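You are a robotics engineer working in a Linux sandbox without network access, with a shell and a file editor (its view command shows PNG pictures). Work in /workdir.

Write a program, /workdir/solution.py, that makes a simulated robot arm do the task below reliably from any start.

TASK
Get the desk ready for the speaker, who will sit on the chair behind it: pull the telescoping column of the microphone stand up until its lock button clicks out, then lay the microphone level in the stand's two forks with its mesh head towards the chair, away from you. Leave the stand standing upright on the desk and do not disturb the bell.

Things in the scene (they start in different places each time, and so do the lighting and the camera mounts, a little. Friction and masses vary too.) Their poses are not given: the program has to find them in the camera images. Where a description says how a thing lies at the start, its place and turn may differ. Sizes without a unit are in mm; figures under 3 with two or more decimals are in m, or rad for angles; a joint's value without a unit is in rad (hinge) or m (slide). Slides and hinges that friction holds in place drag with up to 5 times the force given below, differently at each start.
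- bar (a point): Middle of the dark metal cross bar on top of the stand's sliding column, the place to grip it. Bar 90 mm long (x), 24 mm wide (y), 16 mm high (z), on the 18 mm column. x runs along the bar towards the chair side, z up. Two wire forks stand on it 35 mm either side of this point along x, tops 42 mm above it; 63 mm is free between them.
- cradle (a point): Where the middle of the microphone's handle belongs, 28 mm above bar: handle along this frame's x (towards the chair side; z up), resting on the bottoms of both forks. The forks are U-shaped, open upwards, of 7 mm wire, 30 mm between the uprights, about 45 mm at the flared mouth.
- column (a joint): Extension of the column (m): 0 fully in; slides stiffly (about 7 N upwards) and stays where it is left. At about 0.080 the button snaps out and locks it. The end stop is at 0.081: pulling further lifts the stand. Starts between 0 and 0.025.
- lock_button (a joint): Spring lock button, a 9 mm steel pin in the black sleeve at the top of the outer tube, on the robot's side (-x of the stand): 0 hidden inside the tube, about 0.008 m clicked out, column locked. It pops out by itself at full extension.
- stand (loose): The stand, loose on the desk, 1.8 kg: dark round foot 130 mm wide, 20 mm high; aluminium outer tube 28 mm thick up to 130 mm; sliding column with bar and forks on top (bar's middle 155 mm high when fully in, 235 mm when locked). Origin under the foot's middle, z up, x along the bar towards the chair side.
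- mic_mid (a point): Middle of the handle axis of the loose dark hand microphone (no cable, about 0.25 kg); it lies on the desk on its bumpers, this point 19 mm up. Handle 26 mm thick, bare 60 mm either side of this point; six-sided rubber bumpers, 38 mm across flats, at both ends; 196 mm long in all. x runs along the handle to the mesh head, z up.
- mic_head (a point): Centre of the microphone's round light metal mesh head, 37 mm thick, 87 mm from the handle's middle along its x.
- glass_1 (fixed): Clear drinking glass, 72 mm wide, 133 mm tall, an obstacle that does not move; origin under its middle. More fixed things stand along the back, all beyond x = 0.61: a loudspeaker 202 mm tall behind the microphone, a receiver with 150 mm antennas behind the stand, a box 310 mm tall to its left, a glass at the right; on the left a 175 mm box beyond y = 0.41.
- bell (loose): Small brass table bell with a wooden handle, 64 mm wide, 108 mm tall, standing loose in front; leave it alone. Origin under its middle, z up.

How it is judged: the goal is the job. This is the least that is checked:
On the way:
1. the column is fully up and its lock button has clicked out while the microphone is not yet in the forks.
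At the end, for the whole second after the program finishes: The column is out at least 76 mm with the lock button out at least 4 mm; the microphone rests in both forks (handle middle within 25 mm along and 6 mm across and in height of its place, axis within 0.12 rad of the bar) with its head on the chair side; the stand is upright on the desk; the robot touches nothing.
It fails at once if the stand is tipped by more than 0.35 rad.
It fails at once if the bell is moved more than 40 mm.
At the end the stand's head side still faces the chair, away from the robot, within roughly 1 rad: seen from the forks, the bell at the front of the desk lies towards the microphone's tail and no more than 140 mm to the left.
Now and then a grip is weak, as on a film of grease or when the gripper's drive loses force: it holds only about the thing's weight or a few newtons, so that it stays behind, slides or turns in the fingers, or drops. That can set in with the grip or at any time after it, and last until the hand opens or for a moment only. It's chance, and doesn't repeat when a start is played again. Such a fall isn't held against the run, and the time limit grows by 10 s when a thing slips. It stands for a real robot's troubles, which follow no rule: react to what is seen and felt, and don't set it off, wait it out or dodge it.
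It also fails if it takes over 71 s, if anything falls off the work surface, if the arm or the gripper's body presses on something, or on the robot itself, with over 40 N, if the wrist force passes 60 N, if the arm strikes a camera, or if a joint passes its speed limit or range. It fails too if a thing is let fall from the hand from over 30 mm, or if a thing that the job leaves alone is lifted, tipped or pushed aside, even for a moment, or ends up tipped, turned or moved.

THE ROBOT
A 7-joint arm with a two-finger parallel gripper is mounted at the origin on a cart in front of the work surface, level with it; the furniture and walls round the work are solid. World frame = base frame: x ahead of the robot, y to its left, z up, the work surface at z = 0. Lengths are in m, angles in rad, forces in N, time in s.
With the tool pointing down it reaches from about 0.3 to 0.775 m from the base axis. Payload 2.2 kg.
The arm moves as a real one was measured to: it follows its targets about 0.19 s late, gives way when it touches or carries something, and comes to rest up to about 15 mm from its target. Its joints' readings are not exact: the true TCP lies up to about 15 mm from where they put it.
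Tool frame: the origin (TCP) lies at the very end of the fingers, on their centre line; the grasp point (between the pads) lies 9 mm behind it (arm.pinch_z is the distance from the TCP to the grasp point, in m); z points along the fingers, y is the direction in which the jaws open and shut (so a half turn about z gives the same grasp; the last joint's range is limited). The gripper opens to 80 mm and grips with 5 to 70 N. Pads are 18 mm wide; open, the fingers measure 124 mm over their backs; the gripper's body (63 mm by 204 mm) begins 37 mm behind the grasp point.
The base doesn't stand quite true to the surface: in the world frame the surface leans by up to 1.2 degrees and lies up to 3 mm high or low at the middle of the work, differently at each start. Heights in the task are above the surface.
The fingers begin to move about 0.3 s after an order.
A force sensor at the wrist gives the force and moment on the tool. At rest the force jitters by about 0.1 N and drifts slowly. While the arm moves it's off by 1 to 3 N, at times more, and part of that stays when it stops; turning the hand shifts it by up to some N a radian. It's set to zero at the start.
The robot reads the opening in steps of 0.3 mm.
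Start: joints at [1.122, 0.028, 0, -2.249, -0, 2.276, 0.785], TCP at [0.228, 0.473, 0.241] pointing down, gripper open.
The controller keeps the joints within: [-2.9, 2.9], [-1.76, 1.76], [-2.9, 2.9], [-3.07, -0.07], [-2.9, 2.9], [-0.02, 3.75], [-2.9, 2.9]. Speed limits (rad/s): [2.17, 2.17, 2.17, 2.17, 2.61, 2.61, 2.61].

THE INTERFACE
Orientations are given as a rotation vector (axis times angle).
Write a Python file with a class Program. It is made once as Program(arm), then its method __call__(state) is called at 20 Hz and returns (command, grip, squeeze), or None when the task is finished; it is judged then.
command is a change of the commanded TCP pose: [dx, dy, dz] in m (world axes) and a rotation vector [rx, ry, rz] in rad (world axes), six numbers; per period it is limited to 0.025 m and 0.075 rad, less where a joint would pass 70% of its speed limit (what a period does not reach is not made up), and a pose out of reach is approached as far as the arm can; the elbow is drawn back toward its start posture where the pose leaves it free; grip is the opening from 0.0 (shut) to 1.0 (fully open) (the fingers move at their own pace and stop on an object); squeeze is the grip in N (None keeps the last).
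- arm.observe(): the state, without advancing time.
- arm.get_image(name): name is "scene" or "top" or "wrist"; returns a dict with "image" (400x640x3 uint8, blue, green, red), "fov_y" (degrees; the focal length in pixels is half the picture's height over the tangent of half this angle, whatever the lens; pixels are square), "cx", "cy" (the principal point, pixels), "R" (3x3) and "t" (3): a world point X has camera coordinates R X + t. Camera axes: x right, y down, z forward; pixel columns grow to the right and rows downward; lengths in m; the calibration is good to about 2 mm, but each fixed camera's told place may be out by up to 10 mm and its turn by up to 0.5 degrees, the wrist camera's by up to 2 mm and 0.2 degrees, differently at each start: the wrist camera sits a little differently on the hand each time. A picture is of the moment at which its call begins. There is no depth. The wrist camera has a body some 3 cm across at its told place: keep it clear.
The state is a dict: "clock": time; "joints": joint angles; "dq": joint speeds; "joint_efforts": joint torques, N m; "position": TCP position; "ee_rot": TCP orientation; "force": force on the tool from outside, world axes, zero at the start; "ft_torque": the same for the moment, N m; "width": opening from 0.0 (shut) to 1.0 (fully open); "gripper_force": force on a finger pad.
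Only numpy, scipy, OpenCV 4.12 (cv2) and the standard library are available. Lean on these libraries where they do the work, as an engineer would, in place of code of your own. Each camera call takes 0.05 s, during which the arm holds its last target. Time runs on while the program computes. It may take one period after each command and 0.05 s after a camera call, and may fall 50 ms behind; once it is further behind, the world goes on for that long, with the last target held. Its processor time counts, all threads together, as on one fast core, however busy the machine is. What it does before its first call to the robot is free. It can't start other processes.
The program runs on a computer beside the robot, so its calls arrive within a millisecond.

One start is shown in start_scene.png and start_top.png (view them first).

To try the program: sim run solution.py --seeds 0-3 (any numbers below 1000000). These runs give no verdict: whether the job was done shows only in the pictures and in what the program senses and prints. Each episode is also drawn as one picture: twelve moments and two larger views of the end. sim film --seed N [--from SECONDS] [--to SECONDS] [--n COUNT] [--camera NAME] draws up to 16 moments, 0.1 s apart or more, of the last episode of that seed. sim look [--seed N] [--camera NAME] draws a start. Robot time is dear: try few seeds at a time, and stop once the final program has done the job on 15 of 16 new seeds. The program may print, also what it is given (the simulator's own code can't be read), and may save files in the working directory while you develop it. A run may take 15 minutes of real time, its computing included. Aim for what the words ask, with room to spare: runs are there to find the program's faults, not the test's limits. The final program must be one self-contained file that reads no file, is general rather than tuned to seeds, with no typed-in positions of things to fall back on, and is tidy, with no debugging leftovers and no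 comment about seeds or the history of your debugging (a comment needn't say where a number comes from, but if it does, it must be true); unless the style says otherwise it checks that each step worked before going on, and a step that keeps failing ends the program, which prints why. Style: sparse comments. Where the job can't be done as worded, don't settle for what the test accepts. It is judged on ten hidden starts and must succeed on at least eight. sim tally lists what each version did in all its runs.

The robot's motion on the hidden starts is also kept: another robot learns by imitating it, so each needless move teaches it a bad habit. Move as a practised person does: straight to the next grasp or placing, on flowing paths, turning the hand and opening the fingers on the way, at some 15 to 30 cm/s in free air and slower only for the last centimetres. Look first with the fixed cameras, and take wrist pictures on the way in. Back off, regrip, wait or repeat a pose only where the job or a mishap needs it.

View /workdir/start_scene.png

View /workdir/start_top.png

```bash
cd /workdir; ls -la; sim --help; sim run --help; sim look --help; sim film --help; nproc; python3 -c "import cv2,scipy,numpy;print(cv2.__version__,scipy.__version__,numpy.__version__)"; pip list 2>/dev/null
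```

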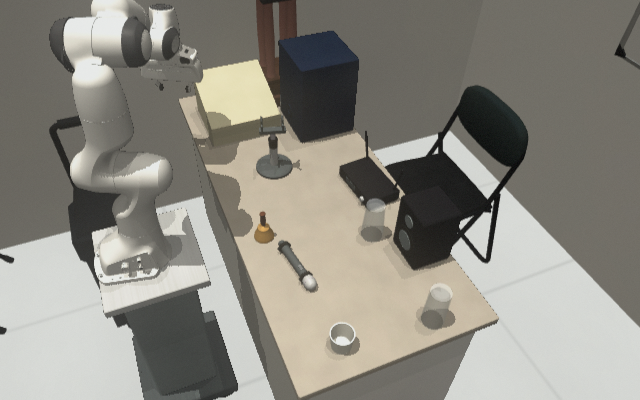

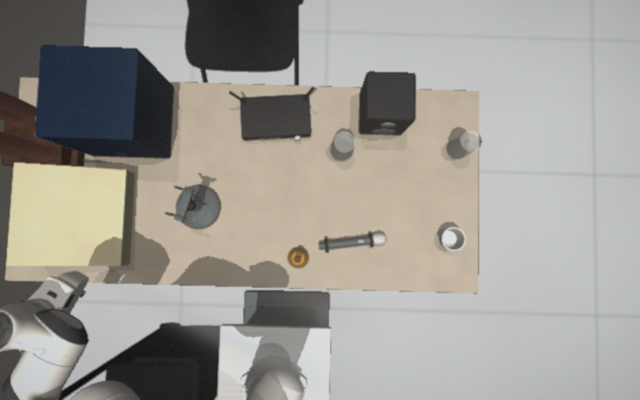

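```text
total 656
drwxr-xr-x  3 agent agent   4096 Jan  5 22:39 .
drwxr-xr-x 23 root  root    4096 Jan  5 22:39 ..
drwxr-xr-x  2 agent agent   4096 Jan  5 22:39 pics
-rw-r--r--  1 agent agent 330592 Jan  1  1970 start_scene.png
-rw-r--r--  1 agent agent 326448 Jan  1  1970 start_top.png
usage: sim [-h] {run,look,film,tally} ...

positional arguments:
  {run,look,film,tally}

options:
  -h, --help            show this help message and exit
usage: sim run [-h] [--seeds SEEDS] [--film] program

positional arguments:
  program

options:
  -h, --help     show this help message and exit
  --seeds SEEDS
  --film
usage: sim look [-h] [--seed SEED] [--camera CAMERA]

options:
  -h, --help       show this help message and exit
  --seed SEED
  --camera CAMERA
usage: sim film [-h] [--seed SEED] [--from START] [--to STOP] [--n N]
                [--camera CAMERA]

options:
  -h, --help       show this help message and exit
  --seed SEED
  --from START
  --to STOP
  --n N
  --camera CAMERA
4
4.12.0 1.16.1 2.3.5
```

```bash
cd /workdir; for s in 1 2 3 4 5 6; do sim look --seed $s --camera top; done; sim look --seed 1 --camera wrist; sim look --seed 1; ls -la . pics; sim tally
```

```text
picture: /workdir/pics/look_1.png
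picture: /workdir/pics/look_2.png
picture: /workdir/pics/look_3.png
picture: /workdir/pics/look_4.png
picture: /workdir/pics/look_5.png
picture: /workdir/pics/look_6.png
picture: /workdir/pics/look_7.png
picture: /workdir/pics/look_8.png
.:
total 656
drwxr-xr-x  3 agent agent   4096 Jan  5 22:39 .
drwxr-xr-x 23 root  root    4096 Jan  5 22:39 ..
drwxr-xr-x  2 agent agent   4096 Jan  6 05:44 pics
-rw-r--r--  1 agent agent 330592 Jan  1  1970 start_scene.png
-rw-r--r--  1 agent agent 326448 Jan  1  1970 start_top.png

pics:
total 2496
drwxr-xr-x 2 agent agent   4096 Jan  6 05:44 .
drwxr-xr-x 3 agent agent   4096 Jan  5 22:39 ..
-rw-r--r-- 1 agent agent 327902 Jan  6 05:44 look_1.png
-rw-r--r-- 1 agent agent 328313 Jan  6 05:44 look_2.png
-rw-r--r-- 1 agent agent 327055 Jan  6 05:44 look_3.png
-rw-r--r-- 1 agent agent 330634 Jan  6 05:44 look_4.png
-rw-r--r-- 1 agent agent 331603 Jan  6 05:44 look_5.png
-rw-r--r-- 1 agent agent 325310 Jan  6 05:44 look_6.png
-rw-r--r-- 1 agent agent 226701 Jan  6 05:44 look_7.png
-rw-r--r-- 1 agent agent 335466 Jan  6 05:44 look_8.png
no runs yet
```

```bash
cd /workdir; python3 -c "
import cv2,numpy as np
I=[cv2.imread(f'pics/look_{i}.png') for i in range(1,9)]
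print([i.shape for i in I])
cv2.imwrite('m.png',np.vstack([np.hstack(I[i:i+2]) for i in range(0,8,2)]))"
```

View /workdir/m.png

```text
[(400, 640, 3), (400, 640, 3), (400, 640, 3), (400, 640, 3), (400, 640, 3), (400, 640, 3), (400, 640, 3), (400, 640, 3)]
```

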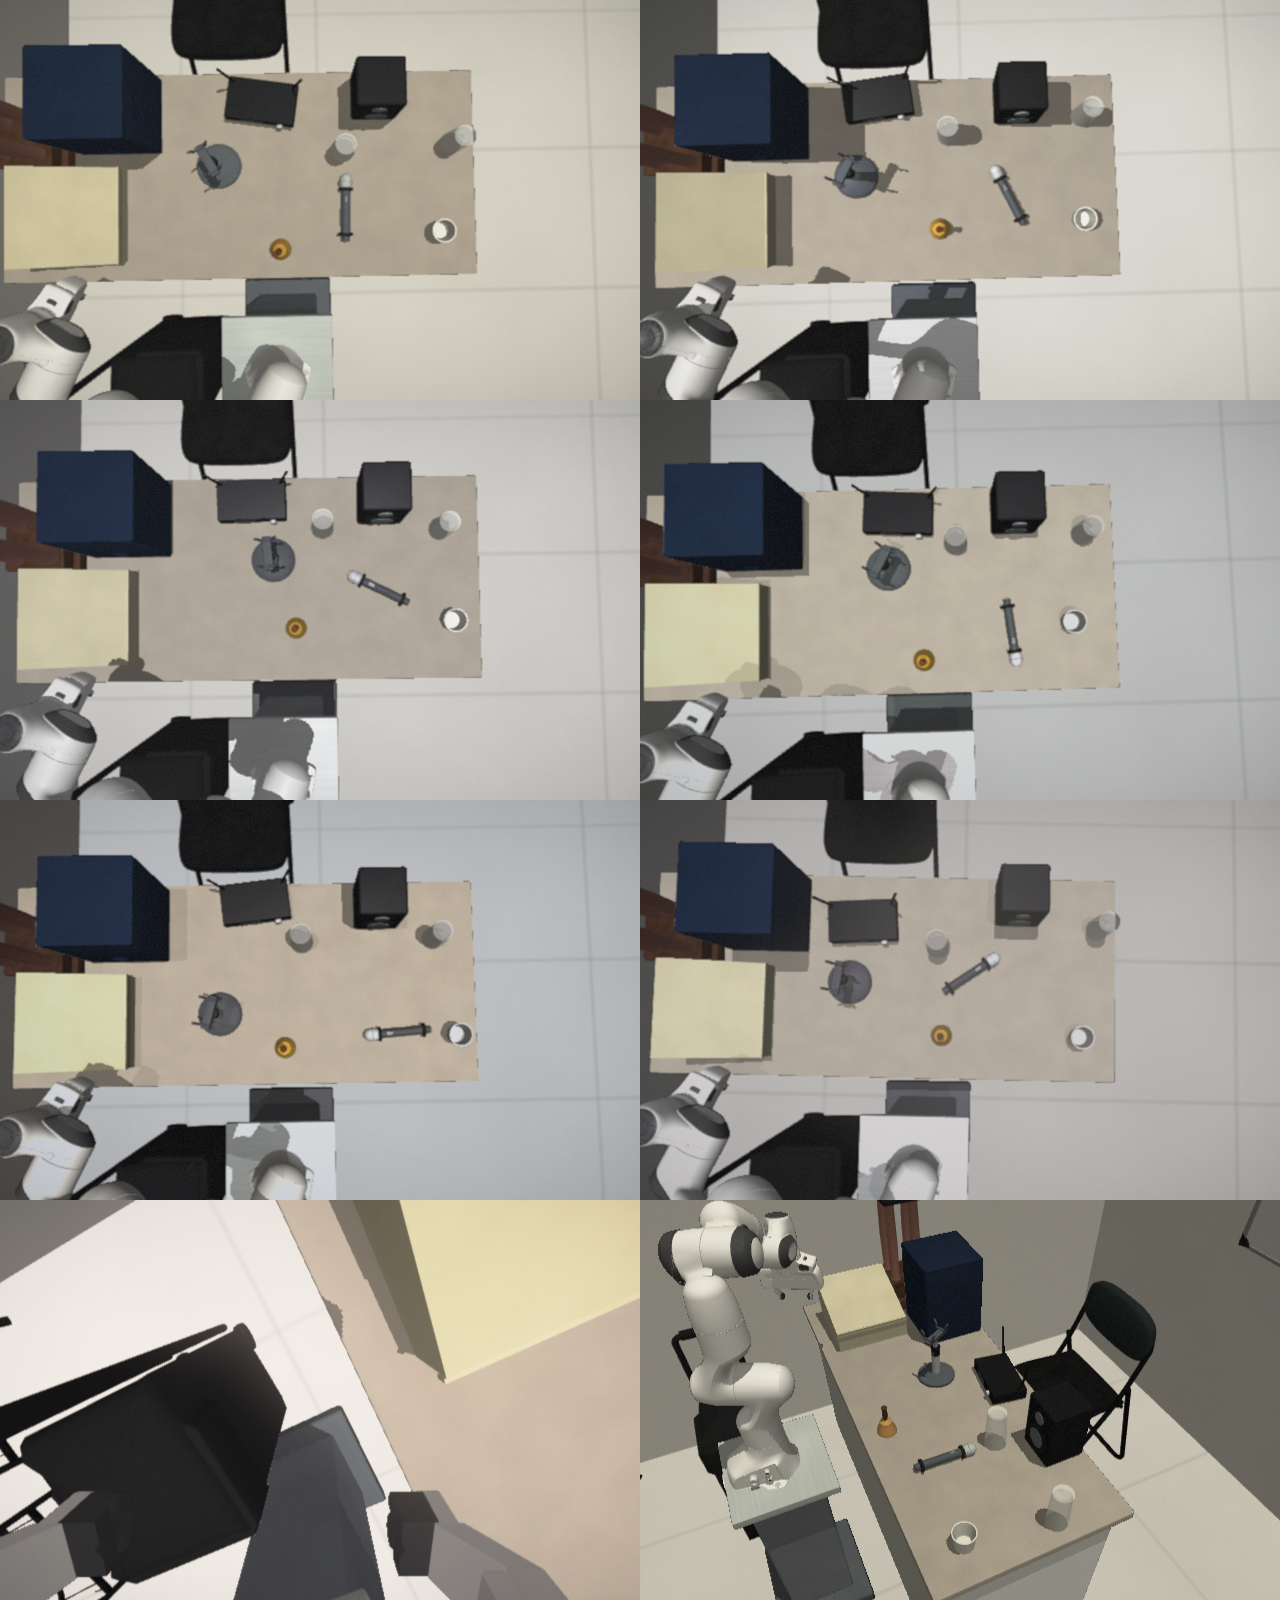

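```bash
cd /workdir; mkdir -p dev data; cat > dev/probe0.py <<'E'
import pickle,time,numpy as np,os
class Program:
    def __init__(s,arm): s.arm=arm
    def __call__(s,st):
        d={n:s.arm.get_image(n) for n in('top','scene','wrist')}
        d['st']=st
        n=len([f for f in os.listdir('/workdir/data') if f.startswith('s')])
        pickle.dump(d,open('/workdir/data/s%d.pkl'%time.time_ns(),'wb'))
        np.set_printoptions(precision=4,suppress=True)
        print(st, s.arm.pinch_z, [a for a in dir(s.arm) if a[0]!='_'])
        for n in('top','scene','wrist'):
            c=d[n];print(n,{k:v for k,v in c.items() if k!='image'}, -np.array(c['R']).T@c['t'])
        return None
E
sim run dev/probe0.py --seeds 0-1; ls data
```

```text
seed 0: ran (1.45 s)
  peaks (forces smoothed over 0.04 s; joint_speed as a share of its limit): {'wrist_N': 0.04, 'joint_speed': 0.0}
  printed:
    {'clock': 0.0, 'joints': array([ 1.1219,  0.0267, -0.0011, -2.2481, -0.    ,  2.2765,  0.7854]), 'dq': array([-0.0028, -0.0008, -0.0027, -0.0003,  0.0013,  0.0039,  0.0003]), 'joint_efforts': array([ -0.0061, -29.1032,   0.0936,  20.5611,   0.4635,   2.1863,
            -0.0521]), 'position': array([0.2285, 0.4731, 0.242 ]), 'ee_rot': array([-2.6603, -1.6693, -0.0023]), 'force': array([0., 0., 0.]), 'ft_torque': array([-0.0019, -0.0012, -0.0029]), 'gripper_force': 0.0, 'width': 0.9994285714285716} 0.0088 ['PlanningError', 'get_image', 'observe', 'pinch_z']
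    top {'fov_y': 43.77524498296961, 'cx': 315.68229223596137, 'cy': 191.34315368774975, 'R': array([[-0.0002, -1.    , -0.0099],
           [-0.9982,  0.0008, -0.0601],
           [ 0.0601,  0.0099, -0.9981]]), 't': array([-0.0941,  0.5408,  1.4278])} [ 0.454  -0.1085  1.4567]
    scene {'fov_y': 42.17589810156813, 'cx': 314.54490653058394, 'cy': 198.18743327609673, 'R': array([[ 0.9045, -0.4254, -0.0321],
           [-0.3152, -0.6158, -0.7221],
           [ 0.2874,  0.6632, -0.691 ]]), 't': array([-0.5032,  0.1887,  1.568 ])} [ 0.0639 -1.1377  1.2036]
    wrist {'fov_y': 60.70375517419985, 'cx': 315.5648639701988, 'cy': 197.9526485549037, 'R': array([[ 0.9005, -0.4348,  0.0002],
           [-0.4139, -0.8571,  0.3066],
           [-0.1331, -0.2762, -0.9518]]), 't': array([-0.0169,  0.4606,  0.4989])} [0.2722 0.5253 0.3336]
seed 1: ran (1.45 s)
  peaks (forces smoothed over 0.04 s; joint_speed as a share of its limit): {'wrist_N': 0.03, 'joint_speed': 0.0}
  printed:
    {'clock': 0.0, 'joints': array([ 1.1219,  0.0267, -0.0011, -2.2481,  0.    ,  2.2765,  0.7854]), 'dq': array([-0.0025, -0.0003,  0.0031,  0.0018,  0.0018,  0.002 ,  0.001 ]), 'joint_efforts': array([ -0.2979, -28.6935,  -0.1847,  20.7585,   0.4815,   2.222 ,
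            -0.0529]), 'position': array([0.2285, 0.4731, 0.242 ]), 'ee_rot': array([-2.6604, -1.6693, -0.0023]), 'force': array([0., 0., 0.]), 'ft_torque': array([ 0.0028, -0.0065,  0.0019]), 'gripper_force': 0.0, 'width': 0.9994285714285716} 0.0088 ['PlanningError', 'get_image', 'observe', 'pinch_z']
    top {'fov_y': 43.77524498296961, 'cx': 315.68229223596137, 'cy': 191.34315368774975, 'R': array([[-0.0191, -0.9998,  0.0047],
           [-0.9996,  0.019 , -0.0197],
           [ 0.0197, -0.005 , -0.9998]]), 't': array([-0.0976,  0.5026,  1.437 ])} [ 0.4723 -0.0999  1.4471]
    scene {'fov_y': 42.17589810156813, 'cx': 314.54490653058394, 'cy': 198.18743327609673, 'R': array([[ 0.9078, -0.4191, -0.0168],
           [-0.305 , -0.6319, -0.7125],
           [ 0.288 ,  0.6519, -0.7014]]), 't': array([-0.5341,  0.2024,  1.5452])} [ 0.1016 -1.1034  1.2191]
    wrist {'fov_y': 60.70375517419985, 'cx': 315.5648639701988, 'cy': 197.9526485549037, 'R': array([[ 0.9005, -0.4348,  0.0002],
           [-0.4139, -0.8571,  0.3066],
           [-0.1331, -0.2762, -0.9518]]), 't': array([-0.0169,  0.4606,  0.4989])} [0.2723 0.5253 0.3336]
2 run
s1799214315907309396.pkl
s1799214316714031886.pkl
```

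```bash
cd /workdir; mkdir -p looks; for s in $(seq 0 39); do p=$(sim look --seed $s --camera top | cut -d' ' -f2); mv $p looks/top$s.png; done
python3 -c "
import cv2,numpy as np
I=[cv2.imread(f'looks/top{i}.png')[60:300,110:500] for i in range(40)]
cv2.imwrite('m.png',np.vstack([np.hstack(I[i:i+5]) for i in range(0,40,5)]))
def ch(i):
    f=cv2.GaussianBlur(i.astype(np.float32),(0,0),0.7)+4
    return np.clip(128+400*np.log(f[...,2]/f[...,0]),0,255).astype(np.uint8)
I=[ch(i) for i in I]
cv2.imwrite('m2.png',np.vstack([np.hstack(I[i:i+5]) for i in range(0,20,5)]))"
```

View /workdir/m.png

View /workdir/m2.png

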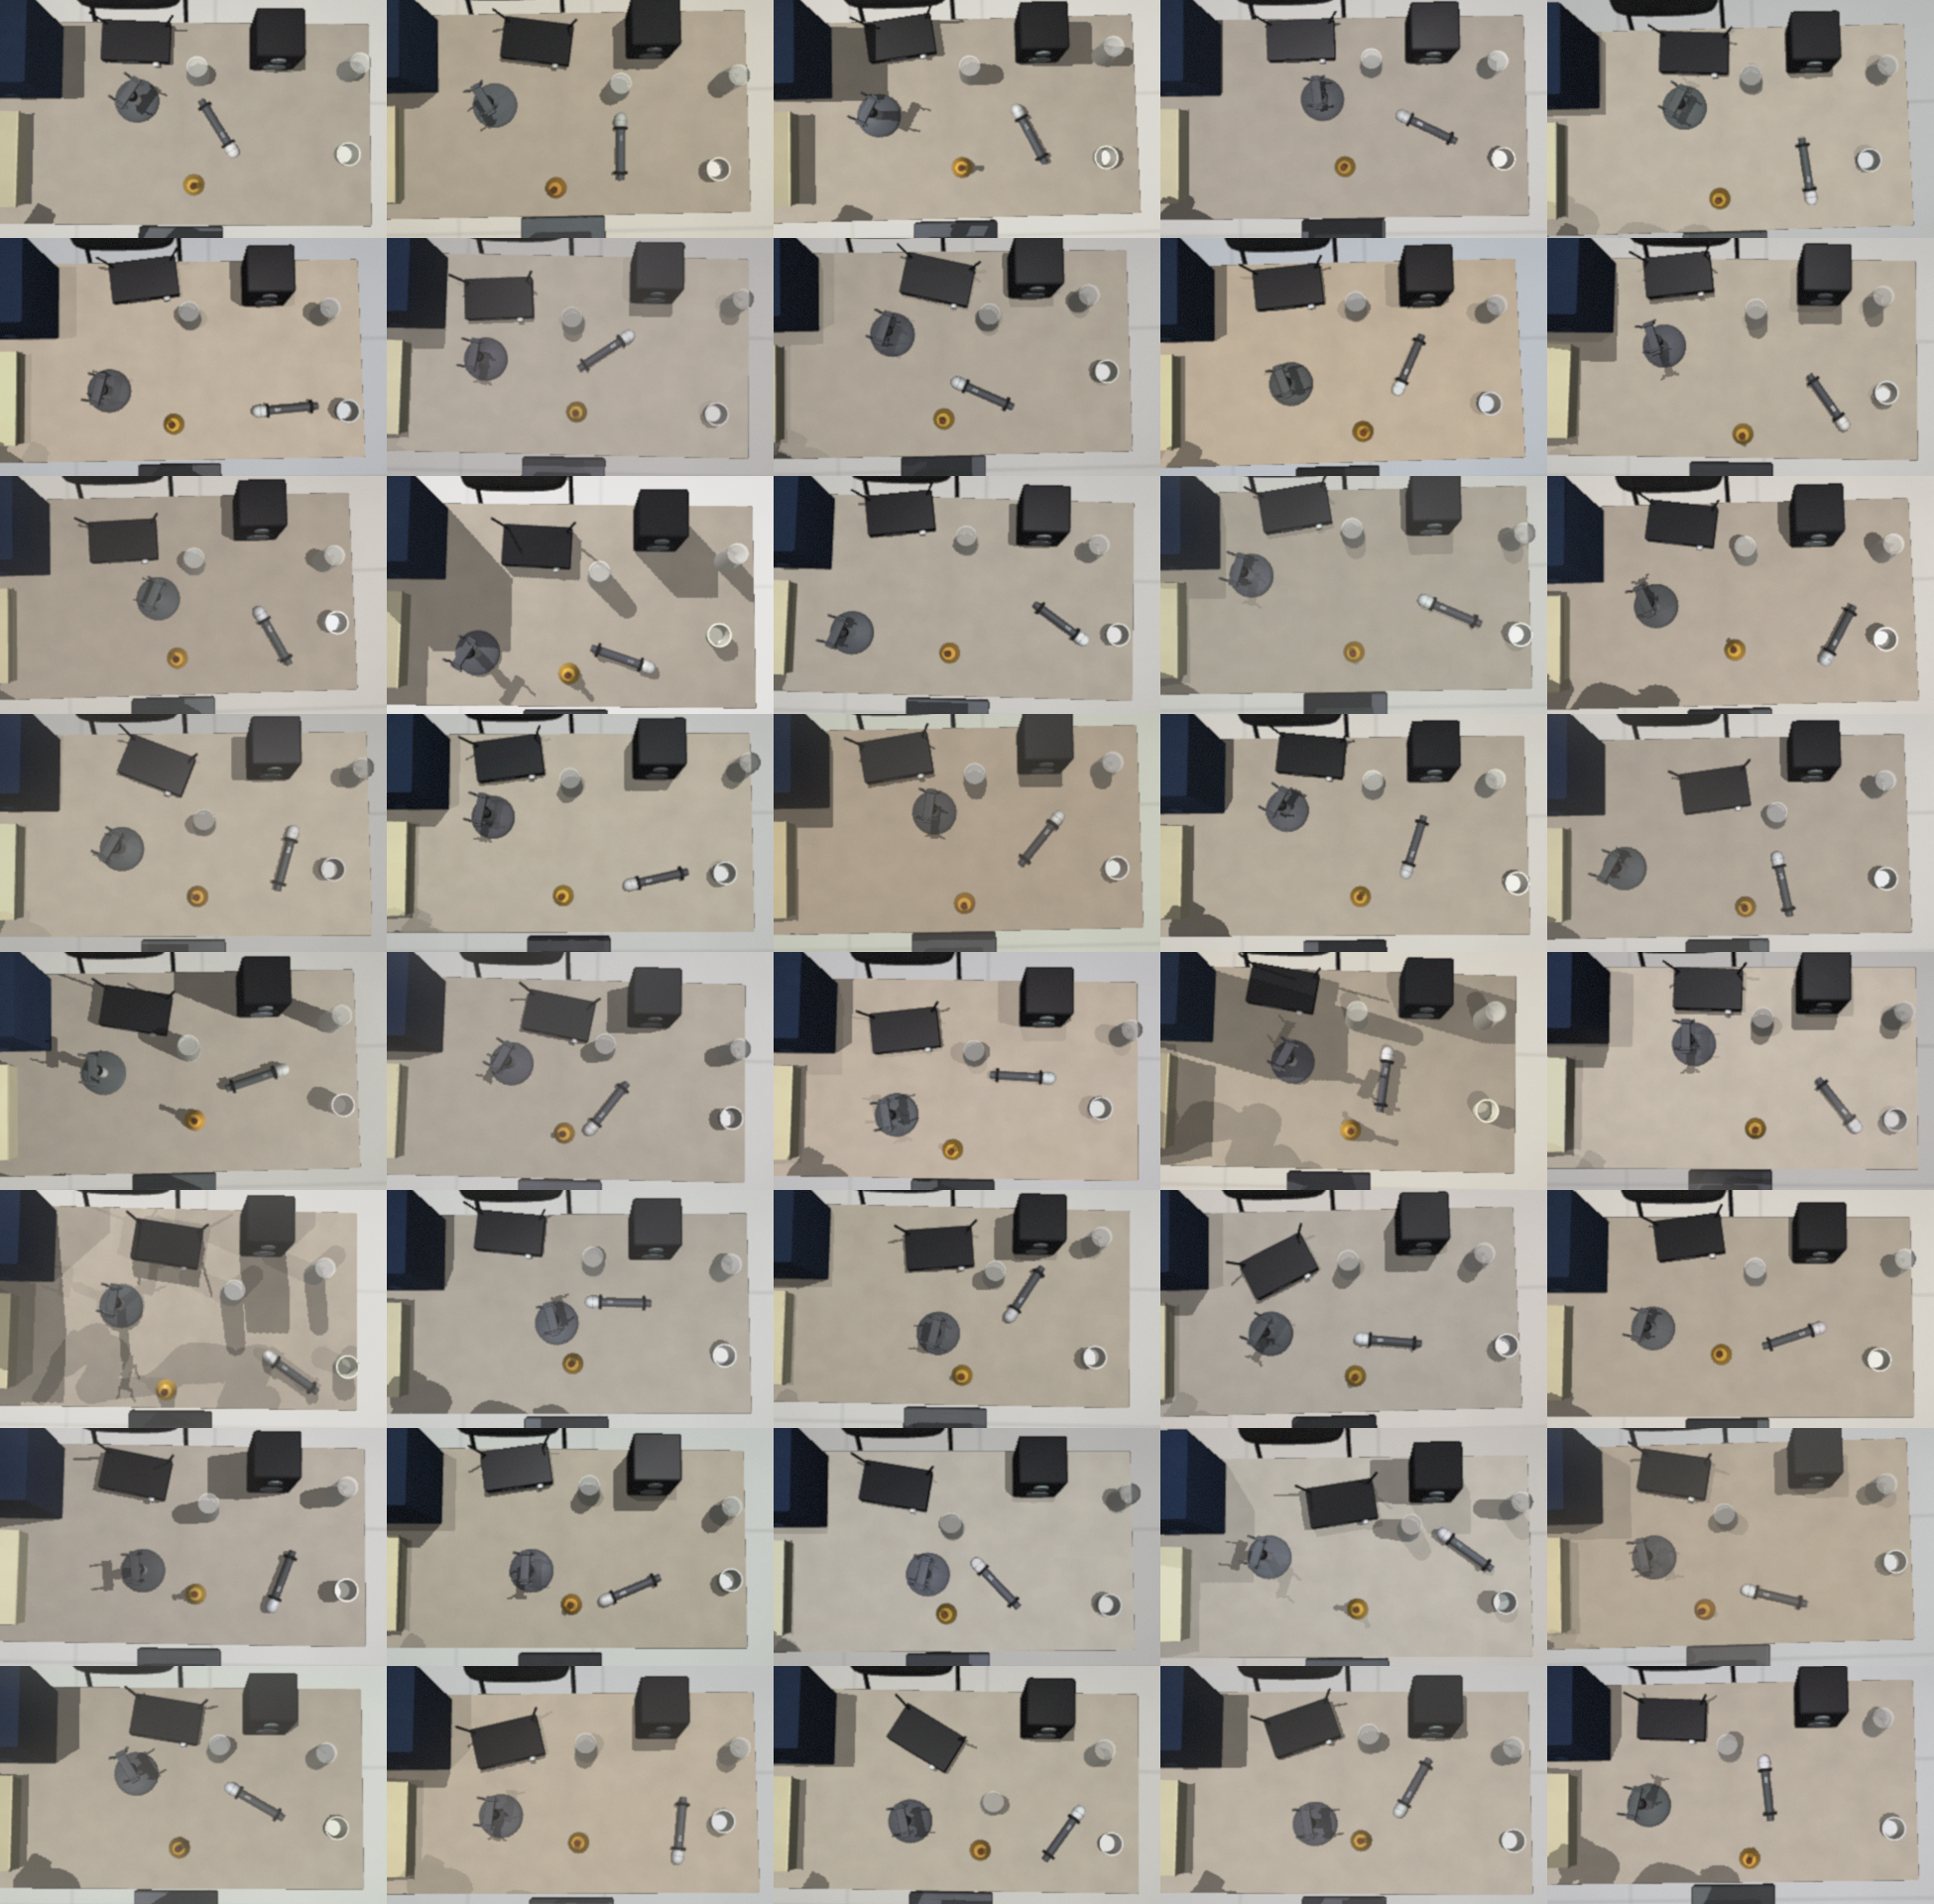

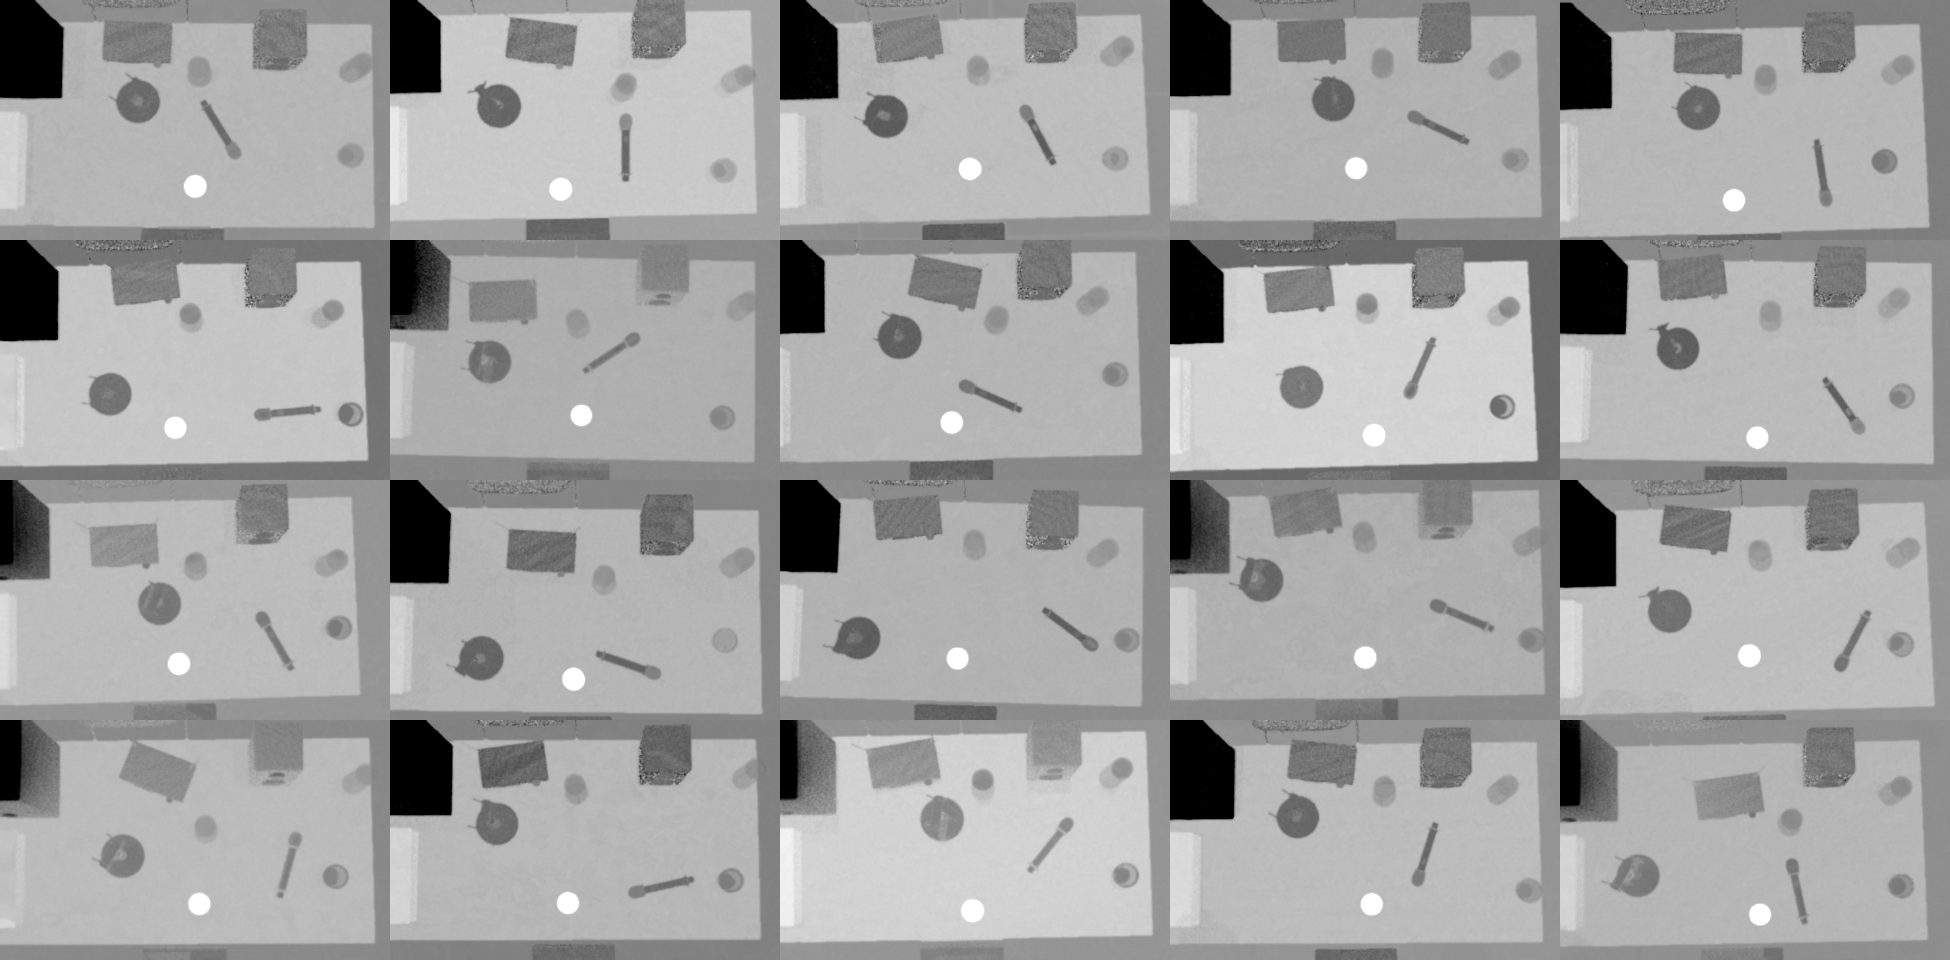

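```bash
cd /workdir; cat > dev/probe1.py <<'E'
import pickle,time,numpy as np,os,cv2
from scipy.spatial.transform import Rotation as Rot
def down(y): return Rot.from_euler('z',y)*Rot.from_euler('x',np.pi)
def bp(c,u,v,z):
    f=200/np.tan(np.radians(c['fov_y'])/2);o=-c['R'].T@c['t'];d=c['R'].T@[(u-c['cx'])/f,(v-c['cy'])/f,1]
    return o+d*(z-o[2])/d[2]
class Program:
    def __init__(s,arm): s.arm=arm; s.g=s.run(); s.log=[]; s.im=[]
    def __call__(s,st):
        s.st=st
        r=next(s.g,None)
        s.log.append((st,s.p.copy(),s.y))
        if r is None: pickle.dump((s.log,s.im),open('/workdir/data/p1.pkl','wb'))
        return r
    def pic(s,n='wrist'):
        c=s.arm.get_image(n); c['st']=s.st; c['name']=n; s.im.append(c); return c
    def mv(s,p,y,T,hold=16):
        p0,y0=s.p.copy(),s.y;n=int(T*20)
        for i in range(1,n+hold+1):
            u=min(1,i/n);u=u**3*(10-15*u+6*u*u)
            q=p0+(np.array(p)-p0)*u;w=y0+(y-y0)*u
            c=np.r_[q-s.p,0,0,w-s.y];s.p=q;s.y=w
            yield c,1.0,None
    def run(s):
        s.p=s.st['position'].copy();s.y=1.122
        t=s.pic('top');s.pic('scene')
        S=bp(t,218.5,166,.02);M=bp(t,345,210,.019);print(S,M)
        yield from s.mv([S[0]-.12,S[1]+.1,.33],.4,1.8);s.pic()
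        yield from s.mv([S[0],S[1],.32],.4,1.0);s.pic()
        yield from s.mv([S[0],S[1],.25],.4,.8);s.pic();s.pic('top');s.pic('scene')
        yield from s.mv([M[0],M[1],.25],0,2.0);s.pic()
        yield from s.mv([M[0]-.02,M[1],.10],0,1.2);s.pic();s.pic('top');s.pic('scene')
E
sim run dev/probe1.py --seeds 1; python3 -c "
import cv2,numpy as np,pickle
from scipy.spatial.transform import Rotation as Rot
np.set_printoptions(precision=4,suppress=True,linewidth=200)
L,I=pickle.load(open('data/p1.pkl','rb'))
for st,p,y in L[::3]: print(round(st['clock'],2),p,(st['position']-p)*1000,(Rot.from_rotvec(st['ee_rot'])*(Rot.from_euler('z',y)*Rot.from_euler('x',np.pi)).inv()).as_rotvec(),st['force'])
W=[c['image'] for c in I if c['name']=='wrist']+[I[6]['image']]
cv2.imwrite('m.png',np.vstack([np.hstack(W[i:i+2]) for i in range(0,6,2)]))
cv2.imwrite('m2.png',cv2.resize(W[2],None,fx=2.5,fy=2.5,interpolation=cv2.INTER_CUBIC))
c=I[2];R=Rot.from_rotvec(c['st']['ee_rot']).as_matrix();print(R.T@(-c['R'].T@c['t']-c['st']['position']),c['R']@R)
"
```

View /workdir/m.png

View /workdir/m2.png

```text
seed 1: ran (12.65 s)
  peaks (forces smoothed over 0.04 s; joint_speed as a share of its limit): {'wrist_N': 1.32, 'joint_speed': 0.25}
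  printed:
    [0.57833018 0.17012062 0.02      ] [ 0.44527447 -0.1901702   0.019     ]
seed 1 drawn, picture: /workdir/pics/film_3_1.png
1 run
0.0 [0.2286 0.473  0.242 ] [-0.0472  0.0417 -0.0181] [ 0.0015 -0.0008 -0.0011] [0. 0. 0.]
0.25 [0.2312 0.4707 0.243 ] [-2.6412  2.3377 -1.0139] [ 0.0015 -0.0008  0.0071] [-0.0697  0.04   -0.2779]
0.4 [0.2409 0.4622 0.2467] [-11.4567  10.4717  -4.7339] [ 0.0015 -0.0008  0.0357] [-0.1154  0.2158  0.1303]
0.55 [0.2595 0.4457 0.2538] [-24.0532  23.9866 -11.7626] [ 0.0015 -0.0012  0.0815] [-0.572   0.8898  0.2994]
0.7 [0.2866 0.4218 0.2642] [-34.7341  39.6911 -19.1821] [ 0.0055 -0.0042  0.13  ] [-0.5389  0.7788 -1.1157]
0.85 [0.3197 0.3926 0.2769] [-42.0203  51.132  -24.0671] [ 0.0063 -0.0049  0.1656] [-0.9535  0.3556 -0.4398]
1.0 [0.3554 0.361  0.2906] [-45.5209  55.6729 -25.712 ] [ 0.0075 -0.0035  0.1842] [-0.2772  0.1361  0.8133]
1.15 [0.3898 0.3307 0.3037] [-45.6632  52.4882 -25.6932] [ 0.0122 -0.0021  0.1841] [-1.0228 -0.3499 -1.1714]
1.3 [0.4191 0.3047 0.315 ] [-41.7722  43.4579 -23.5743] [ 0.0165 -0.0024  0.1666] [-0.4765 -0.3875  1.181 ]
1.45 [0.4408 0.2856 0.3233] [-32.9059  32.0188 -18.5837] [ 0.0199 -0.0043  0.1341] [ 1.1354  0.2299 -0.4189]
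1.6 [0.4534 0.2745 0.3281] [-21.8972  18.8539 -11.5739] [ 0.0228 -0.0072  0.0929] [-0.3559  0.3188 -0.6987]
1.75 [0.458  0.2704 0.3299] [-11.1981   6.686   -4.3668] [ 0.0247 -0.0106  0.0524] [-0.333  -0.5506  0.1178]
1.9 [0.4583 0.2701 0.33  ] [-3.3917 -0.4178 -0.6201] [ 0.0241 -0.0123  0.0248] [ 0.1602 -0.3788  0.5501]
2.05 [0.4583 0.2701 0.33  ] [-0.4809 -1.9863 -0.6519] [ 0.0223 -0.0123  0.015 ] [-0.2898  0.068   0.3097]
2.2 [0.4583 0.2701 0.33  ] [-0.4329 -0.9958 -1.5489] [ 0.0204 -0.0116  0.0134] [-0.4698 -0.0279 -0.3319]
2.35 [0.4583 0.2701 0.33  ] [-0.6419 -0.3373 -1.8107] [ 0.0193 -0.0117  0.0134] [-0.5518  0.0336 -0.1634]
2.5 [0.4583 0.2701 0.33  ] [-0.5216 -0.4573 -1.7004] [ 0.0189 -0.0122  0.013 ] [-0.5938  0.0443 -0.0637]
2.65 [0.4583 0.2701 0.33  ] [-0.3791 -0.6742 -1.6169] [ 0.0184 -0.0127  0.0126] [-0.6881  0.2131 -0.0211]
2.85 [0.4615 0.2675 0.3297] [-3.5117  1.8641 -1.2805] [ 0.0178 -0.0132  0.0123] [-0.4958  0.1376 -0.0312]
3.0 [0.4779 0.2538 0.3284] [-19.1916  14.7646   0.1297] [ 0.0174 -0.0136  0.0105] [-1.4892  0.3698 -0.0264]
3.15 [0.5072 0.2294 0.3259] [-41.6613  32.8652   2.669 ] [ 0.0167 -0.0155 -0.002 ] [-1.1842  0.9204  0.2797]
3.3 [0.5402 0.2019 0.3232] [-55.1462  42.4112   5.1004] [ 0.0138 -0.0205 -0.0073] [-1.6884  0.8996 -0.235 ]
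3.45 [0.5659 0.1805 0.321 ] [-49.709   33.9685   5.7157] [ 0.0055 -0.0278 -0.0095] [-0.7237  0.2635  0.629 ]
3.6 [0.5773 0.171  0.3201] [-30.2166  14.0156   3.8384] [-0.0035 -0.0298 -0.0116] [ 0.1058 -1.0131 -0.9899]
3.75 [0.5783 0.1701 0.32  ] [-10.028   -2.4602   0.4865] [-0.0084 -0.0275 -0.0122] [ 1.1535 -0.669  -0.2728]
3.9 [0.5783 0.1701 0.32  ] [-1.0218 -6.7041 -1.9919] [-0.0124 -0.025  -0.0113] [-0.4649 -0.3801 -0.0398]
4.05 [0.5783 0.1701 0.32  ] [ 0.2822 -3.9388 -2.2788] [-0.0128 -0.024  -0.0071] [-0.6622  0.3736 -0.1084]
4.2 [0.5783 0.1701 0.32  ] [ 0.0635 -1.8759 -1.6154] [-0.0111 -0.0238 -0.0038] [-0.6644 -0.025  -0.0922]
4.35 [0.5783 0.1701 0.32  ] [ 0.1998 -1.7987 -1.4742] [-0.0096 -0.0234 -0.0038] [-0.8508  0.1572  0.0682]
4.5 [0.5783 0.1701 0.32  ] [ 0.3008 -2.0426 -1.59  ] [-0.0083 -0.0228 -0.0043] [-0.5648  0.0396  0.1054]
4.7 [0.5783 0.1701 0.3166] [ 0.314  -1.908   1.7123] [-0.0066 -0.0222 -0.0042] [-0.8847 -0.2006 -0.2262]
4.85 [0.5783 0.1701 0.3007] [ 0.2602 -1.7326 17.2757] [-0.0058 -0.0215 -0.0039] [-0.4446  0.0134  0.1764]
5.0 [0.5783 0.1701 0.2769] [-0.0696 -1.7797 36.265 ] [-0.008  -0.0135 -0.0038] [-0.7964 -0.4544  1.2408]
5.15 [0.5783 0.1701 0.2572] [-0.4524 -2.1159 39.314 ] [-0.0129 -0.0025 -0.0038] [-0.4137 -0.1982  1.131 ]
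5.3 [0.5783 0.1701 0.2502] [ 0.007  -2.2395 21.8652] [-0.0169  0.0016 -0.0034] [-0.7281 -0.4648 -0.1456]
5.45 [0.5783 0.1701 0.25  ] [-0.0815 -2.409   3.7476] [-0.0204  0.0072 -0.0029] [-0.5125 -0.2325 -1.0943]
5.6 [0.5783 0.1701 0.25  ] [ 0.0659 -2.3655 -0.8392] [-0.0205  0.0099 -0.0029] [-0.7342  0.0747 -0.2966]
5.75 [0.5783 0.1701 0.25  ] [ 0.2975 -2.3    -0.8342] [-0.0189  0.0093 -0.0031] [-0.5168  0.1412 -0.0313]
5.9 [0.5783 0.1701 0.25  ] [ 0.3158 -2.1856 -0.9065] [-0.0175  0.0096 -0.0031] [-0.6204  0.0109  0.1197]
6.05 [0.5783 0.1701 0.25  ] [ 0.2898 -2.0285 -0.9817] [-0.0163  0.0099 -0.003 ] [-0.615   0.0907  0.1135]
6.2 [0.5783 0.1701 0.25  ] [ 0.2789 -1.8293 -1.0535] [-0.0151  0.0103 -0.0029] [-0.7454  0.1491  0.2707]
6.5 [0.5772 0.167  0.25  ] [ 1.3916  1.2634 -1.1393] [-0.0136  0.0108  0.0004] [-0.8008 -0.0351  0.1086]
6.65 [0.5729 0.1555 0.25  ] [ 5.8226 12.1478 -1.1698] [-0.013   0.0111  0.012 ] [-0.7957  0.3221  0.0855]
6.8 [0.5646 0.1328 0.25  ] [14.7302 29.7324 -1.6743] [-0.0128  0.0122  0.0288] [-0.4828  0.9801 -0.5652]
6.95 [0.552  0.0989 0.25  ] [24.6365 49.2754 -3.3711] [-0.0117  0.0146  0.0445] [-1.0079  1.234   0.2232]
7.1 [0.5361 0.0557 0.25  ] [33.4903 65.0118 -4.5082] [-0.0104  0.0174  0.0588] [-0.7114  1.2166  0.14  ]
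7.25 [0.518  0.0068 0.25  ] [39.8855 73.8395 -4.4763] [-0.0076  0.02    0.0683] [-0.4803  0.3427 -0.3698]
7.4 [ 0.4994 -0.0436  0.25  ] [42.3232 75.604  -3.8489] [-0.0029  0.022   0.0707] [-0.5384 -0.3545  0.0461]
7.55 [ 0.4819 -0.091   0.25  ] [40.3115 70.4475 -3.0977] [-0.0004  0.0227  0.0667] [-1.0589 -0.9429  0.054 ]
7.7 [ 0.467  -0.1314  0.25  ] [34.4633 60.0331 -2.406 ] [0.0023 0.0221 0.0564] [-1.0496 -1.068   0.3846]
7.85 [ 0.4558 -0.1617  0.25  ] [26.3474 45.927  -1.7788] [0.0054 0.0203 0.0409] [-1.8115  0.0957 -0.0464]
8.0 [ 0.4488 -0.1806  0.25  ] [17.7659 29.9365 -1.3006] [0.0081 0.018  0.0224] [-1.5812 -0.2955  0.4462]
8.15 [ 0.4458 -0.1888  0.25  ] [10.4036 14.6063 -1.0718] [0.0099 0.0162 0.0043] [-0.9159 -0.9737  0.2149]
8.3 [ 0.4453 -0.1902  0.25  ] [ 5.5298  3.2171 -1.1342] [ 0.0104  0.0156 -0.0091] [-1.4115 -0.2273  0.4465]
8.45 [ 0.4453 -0.1902  0.25  ] [ 3.5641 -1.4075 -1.1449] [ 0.0102  0.0155 -0.0145] [-0.8622 -0.0997 -0.2534]
8.6 [ 0.4453 -0.1902  0.25  ] [ 3.692  -0.9865 -1.0717] [ 0.0091  0.0158 -0.0133] [-1.1077  0.434  -0.1708]
8.75 [ 0.4453 -0.1902  0.25  ] [ 3.9979 -0.1257 -1.0019] [ 0.0079  0.016  -0.0112] [-0.835   0.1605  0.1252]
8.9 [ 0.4453 -0.1902  0.25  ] [ 3.9318 -0.1384 -0.9388] [ 0.0068  0.0164 -0.0111] [-0.9408  0.1939  0.1807]
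9.05 [ 0.4453 -0.1902  0.25  ] [ 3.7667 -0.4086 -0.8742] [ 0.0057  0.0167 -0.0116] [-0.9207  0.1088 -0.0478]
9.25 [ 0.4452 -0.1902  0.2492] [ 3.7312 -0.597  -0.0387] [ 0.0045  0.0171 -0.0116] [-0.6857  0.2409  0.0462]
9.4 [ 0.444  -0.1902  0.2403] [ 4.8336 -0.7122  8.8025] [ 0.0036  0.017  -0.0113] [-0.8847  0.1177 -0.0126]
9.55 [ 0.4411 -0.1902  0.2185] [ 6.9692 -0.6883 28.1616] [ 0.0017  0.0137 -0.0106] [-0.4417  0.4043  0.7421]
9.7 [ 0.4368 -0.1902  0.1867] [ 8.1016 -0.4585 49.2181] [-0.0023  0.0068 -0.009 ] [-0.5055  0.0788  1.3734]
9.85 [ 0.4322 -0.1902  0.152 ] [ 7.9601 -0.6909 59.6285] [-0.0089  0.0028 -0.0058] [-0.9194 -0.1497  1.1937]
10.0 [ 0.4283 -0.1902  0.1228] [ 6.3313 -0.2484 54.9607] [-0.011   0.0025 -0.0036] [-0.3288  0.4747 -0.0448]
10.15 [ 0.426  -0.1902  0.1053] [ 3.3419  0.3569 38.3044] [-0.0102  0.0057 -0.0025] [-0.7919 -0.0407  0.3966]
10.3 [ 0.4253 -0.1902  0.1001] [ 0.2679  0.4358 17.194 ] [-0.009   0.0112 -0.002 ] [-0.1473 -0.4021 -0.6919]
10.45 [ 0.4253 -0.1902  0.1   ] [-1.3911  0.148   3.0641] [-0.0081  0.0164 -0.0019] [-0.7869  0.2829 -0.0782]
10.6 [ 0.4253 -0.1902  0.1   ] [-1.9428  0.1603 -0.304 ] [-0.0071  0.018  -0.0022] [-0.7499  0.2063 -0.1568]
10.75 [ 0.4253 -0.1902  0.1   ] [-1.7416  0.1685 -0.305 ] [-0.0063  0.0167 -0.0027] [-0.6367  0.3033  0.0698]
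10.9 [ 0.4253 -0.1902  0.1   ] [-1.6683  0.2828 -0.3629] [-0.0052  0.0161 -0.003 ] [-0.6413  0.17    0.2054]
11.05 [ 0.4253 -0.1902  0.1   ] [-1.62    0.3962 -0.4267] [-0.0042  0.0157 -0.0032] [-0.7396  0.3048  0.0116]
11.2 [ 0.4253 -0.1902  0.1   ] [-1.5725  0.4937 -0.4762] [-0.0033  0.0152 -0.0035] [-0.5676  0.1458  0.0339]
[ 0.0662  0.0167 -0.0915] [[ 0.0002  1.     -0.0002]
 [-0.9513  0.0002 -0.3082]
 [-0.3082  0.0002  0.9513]]
```

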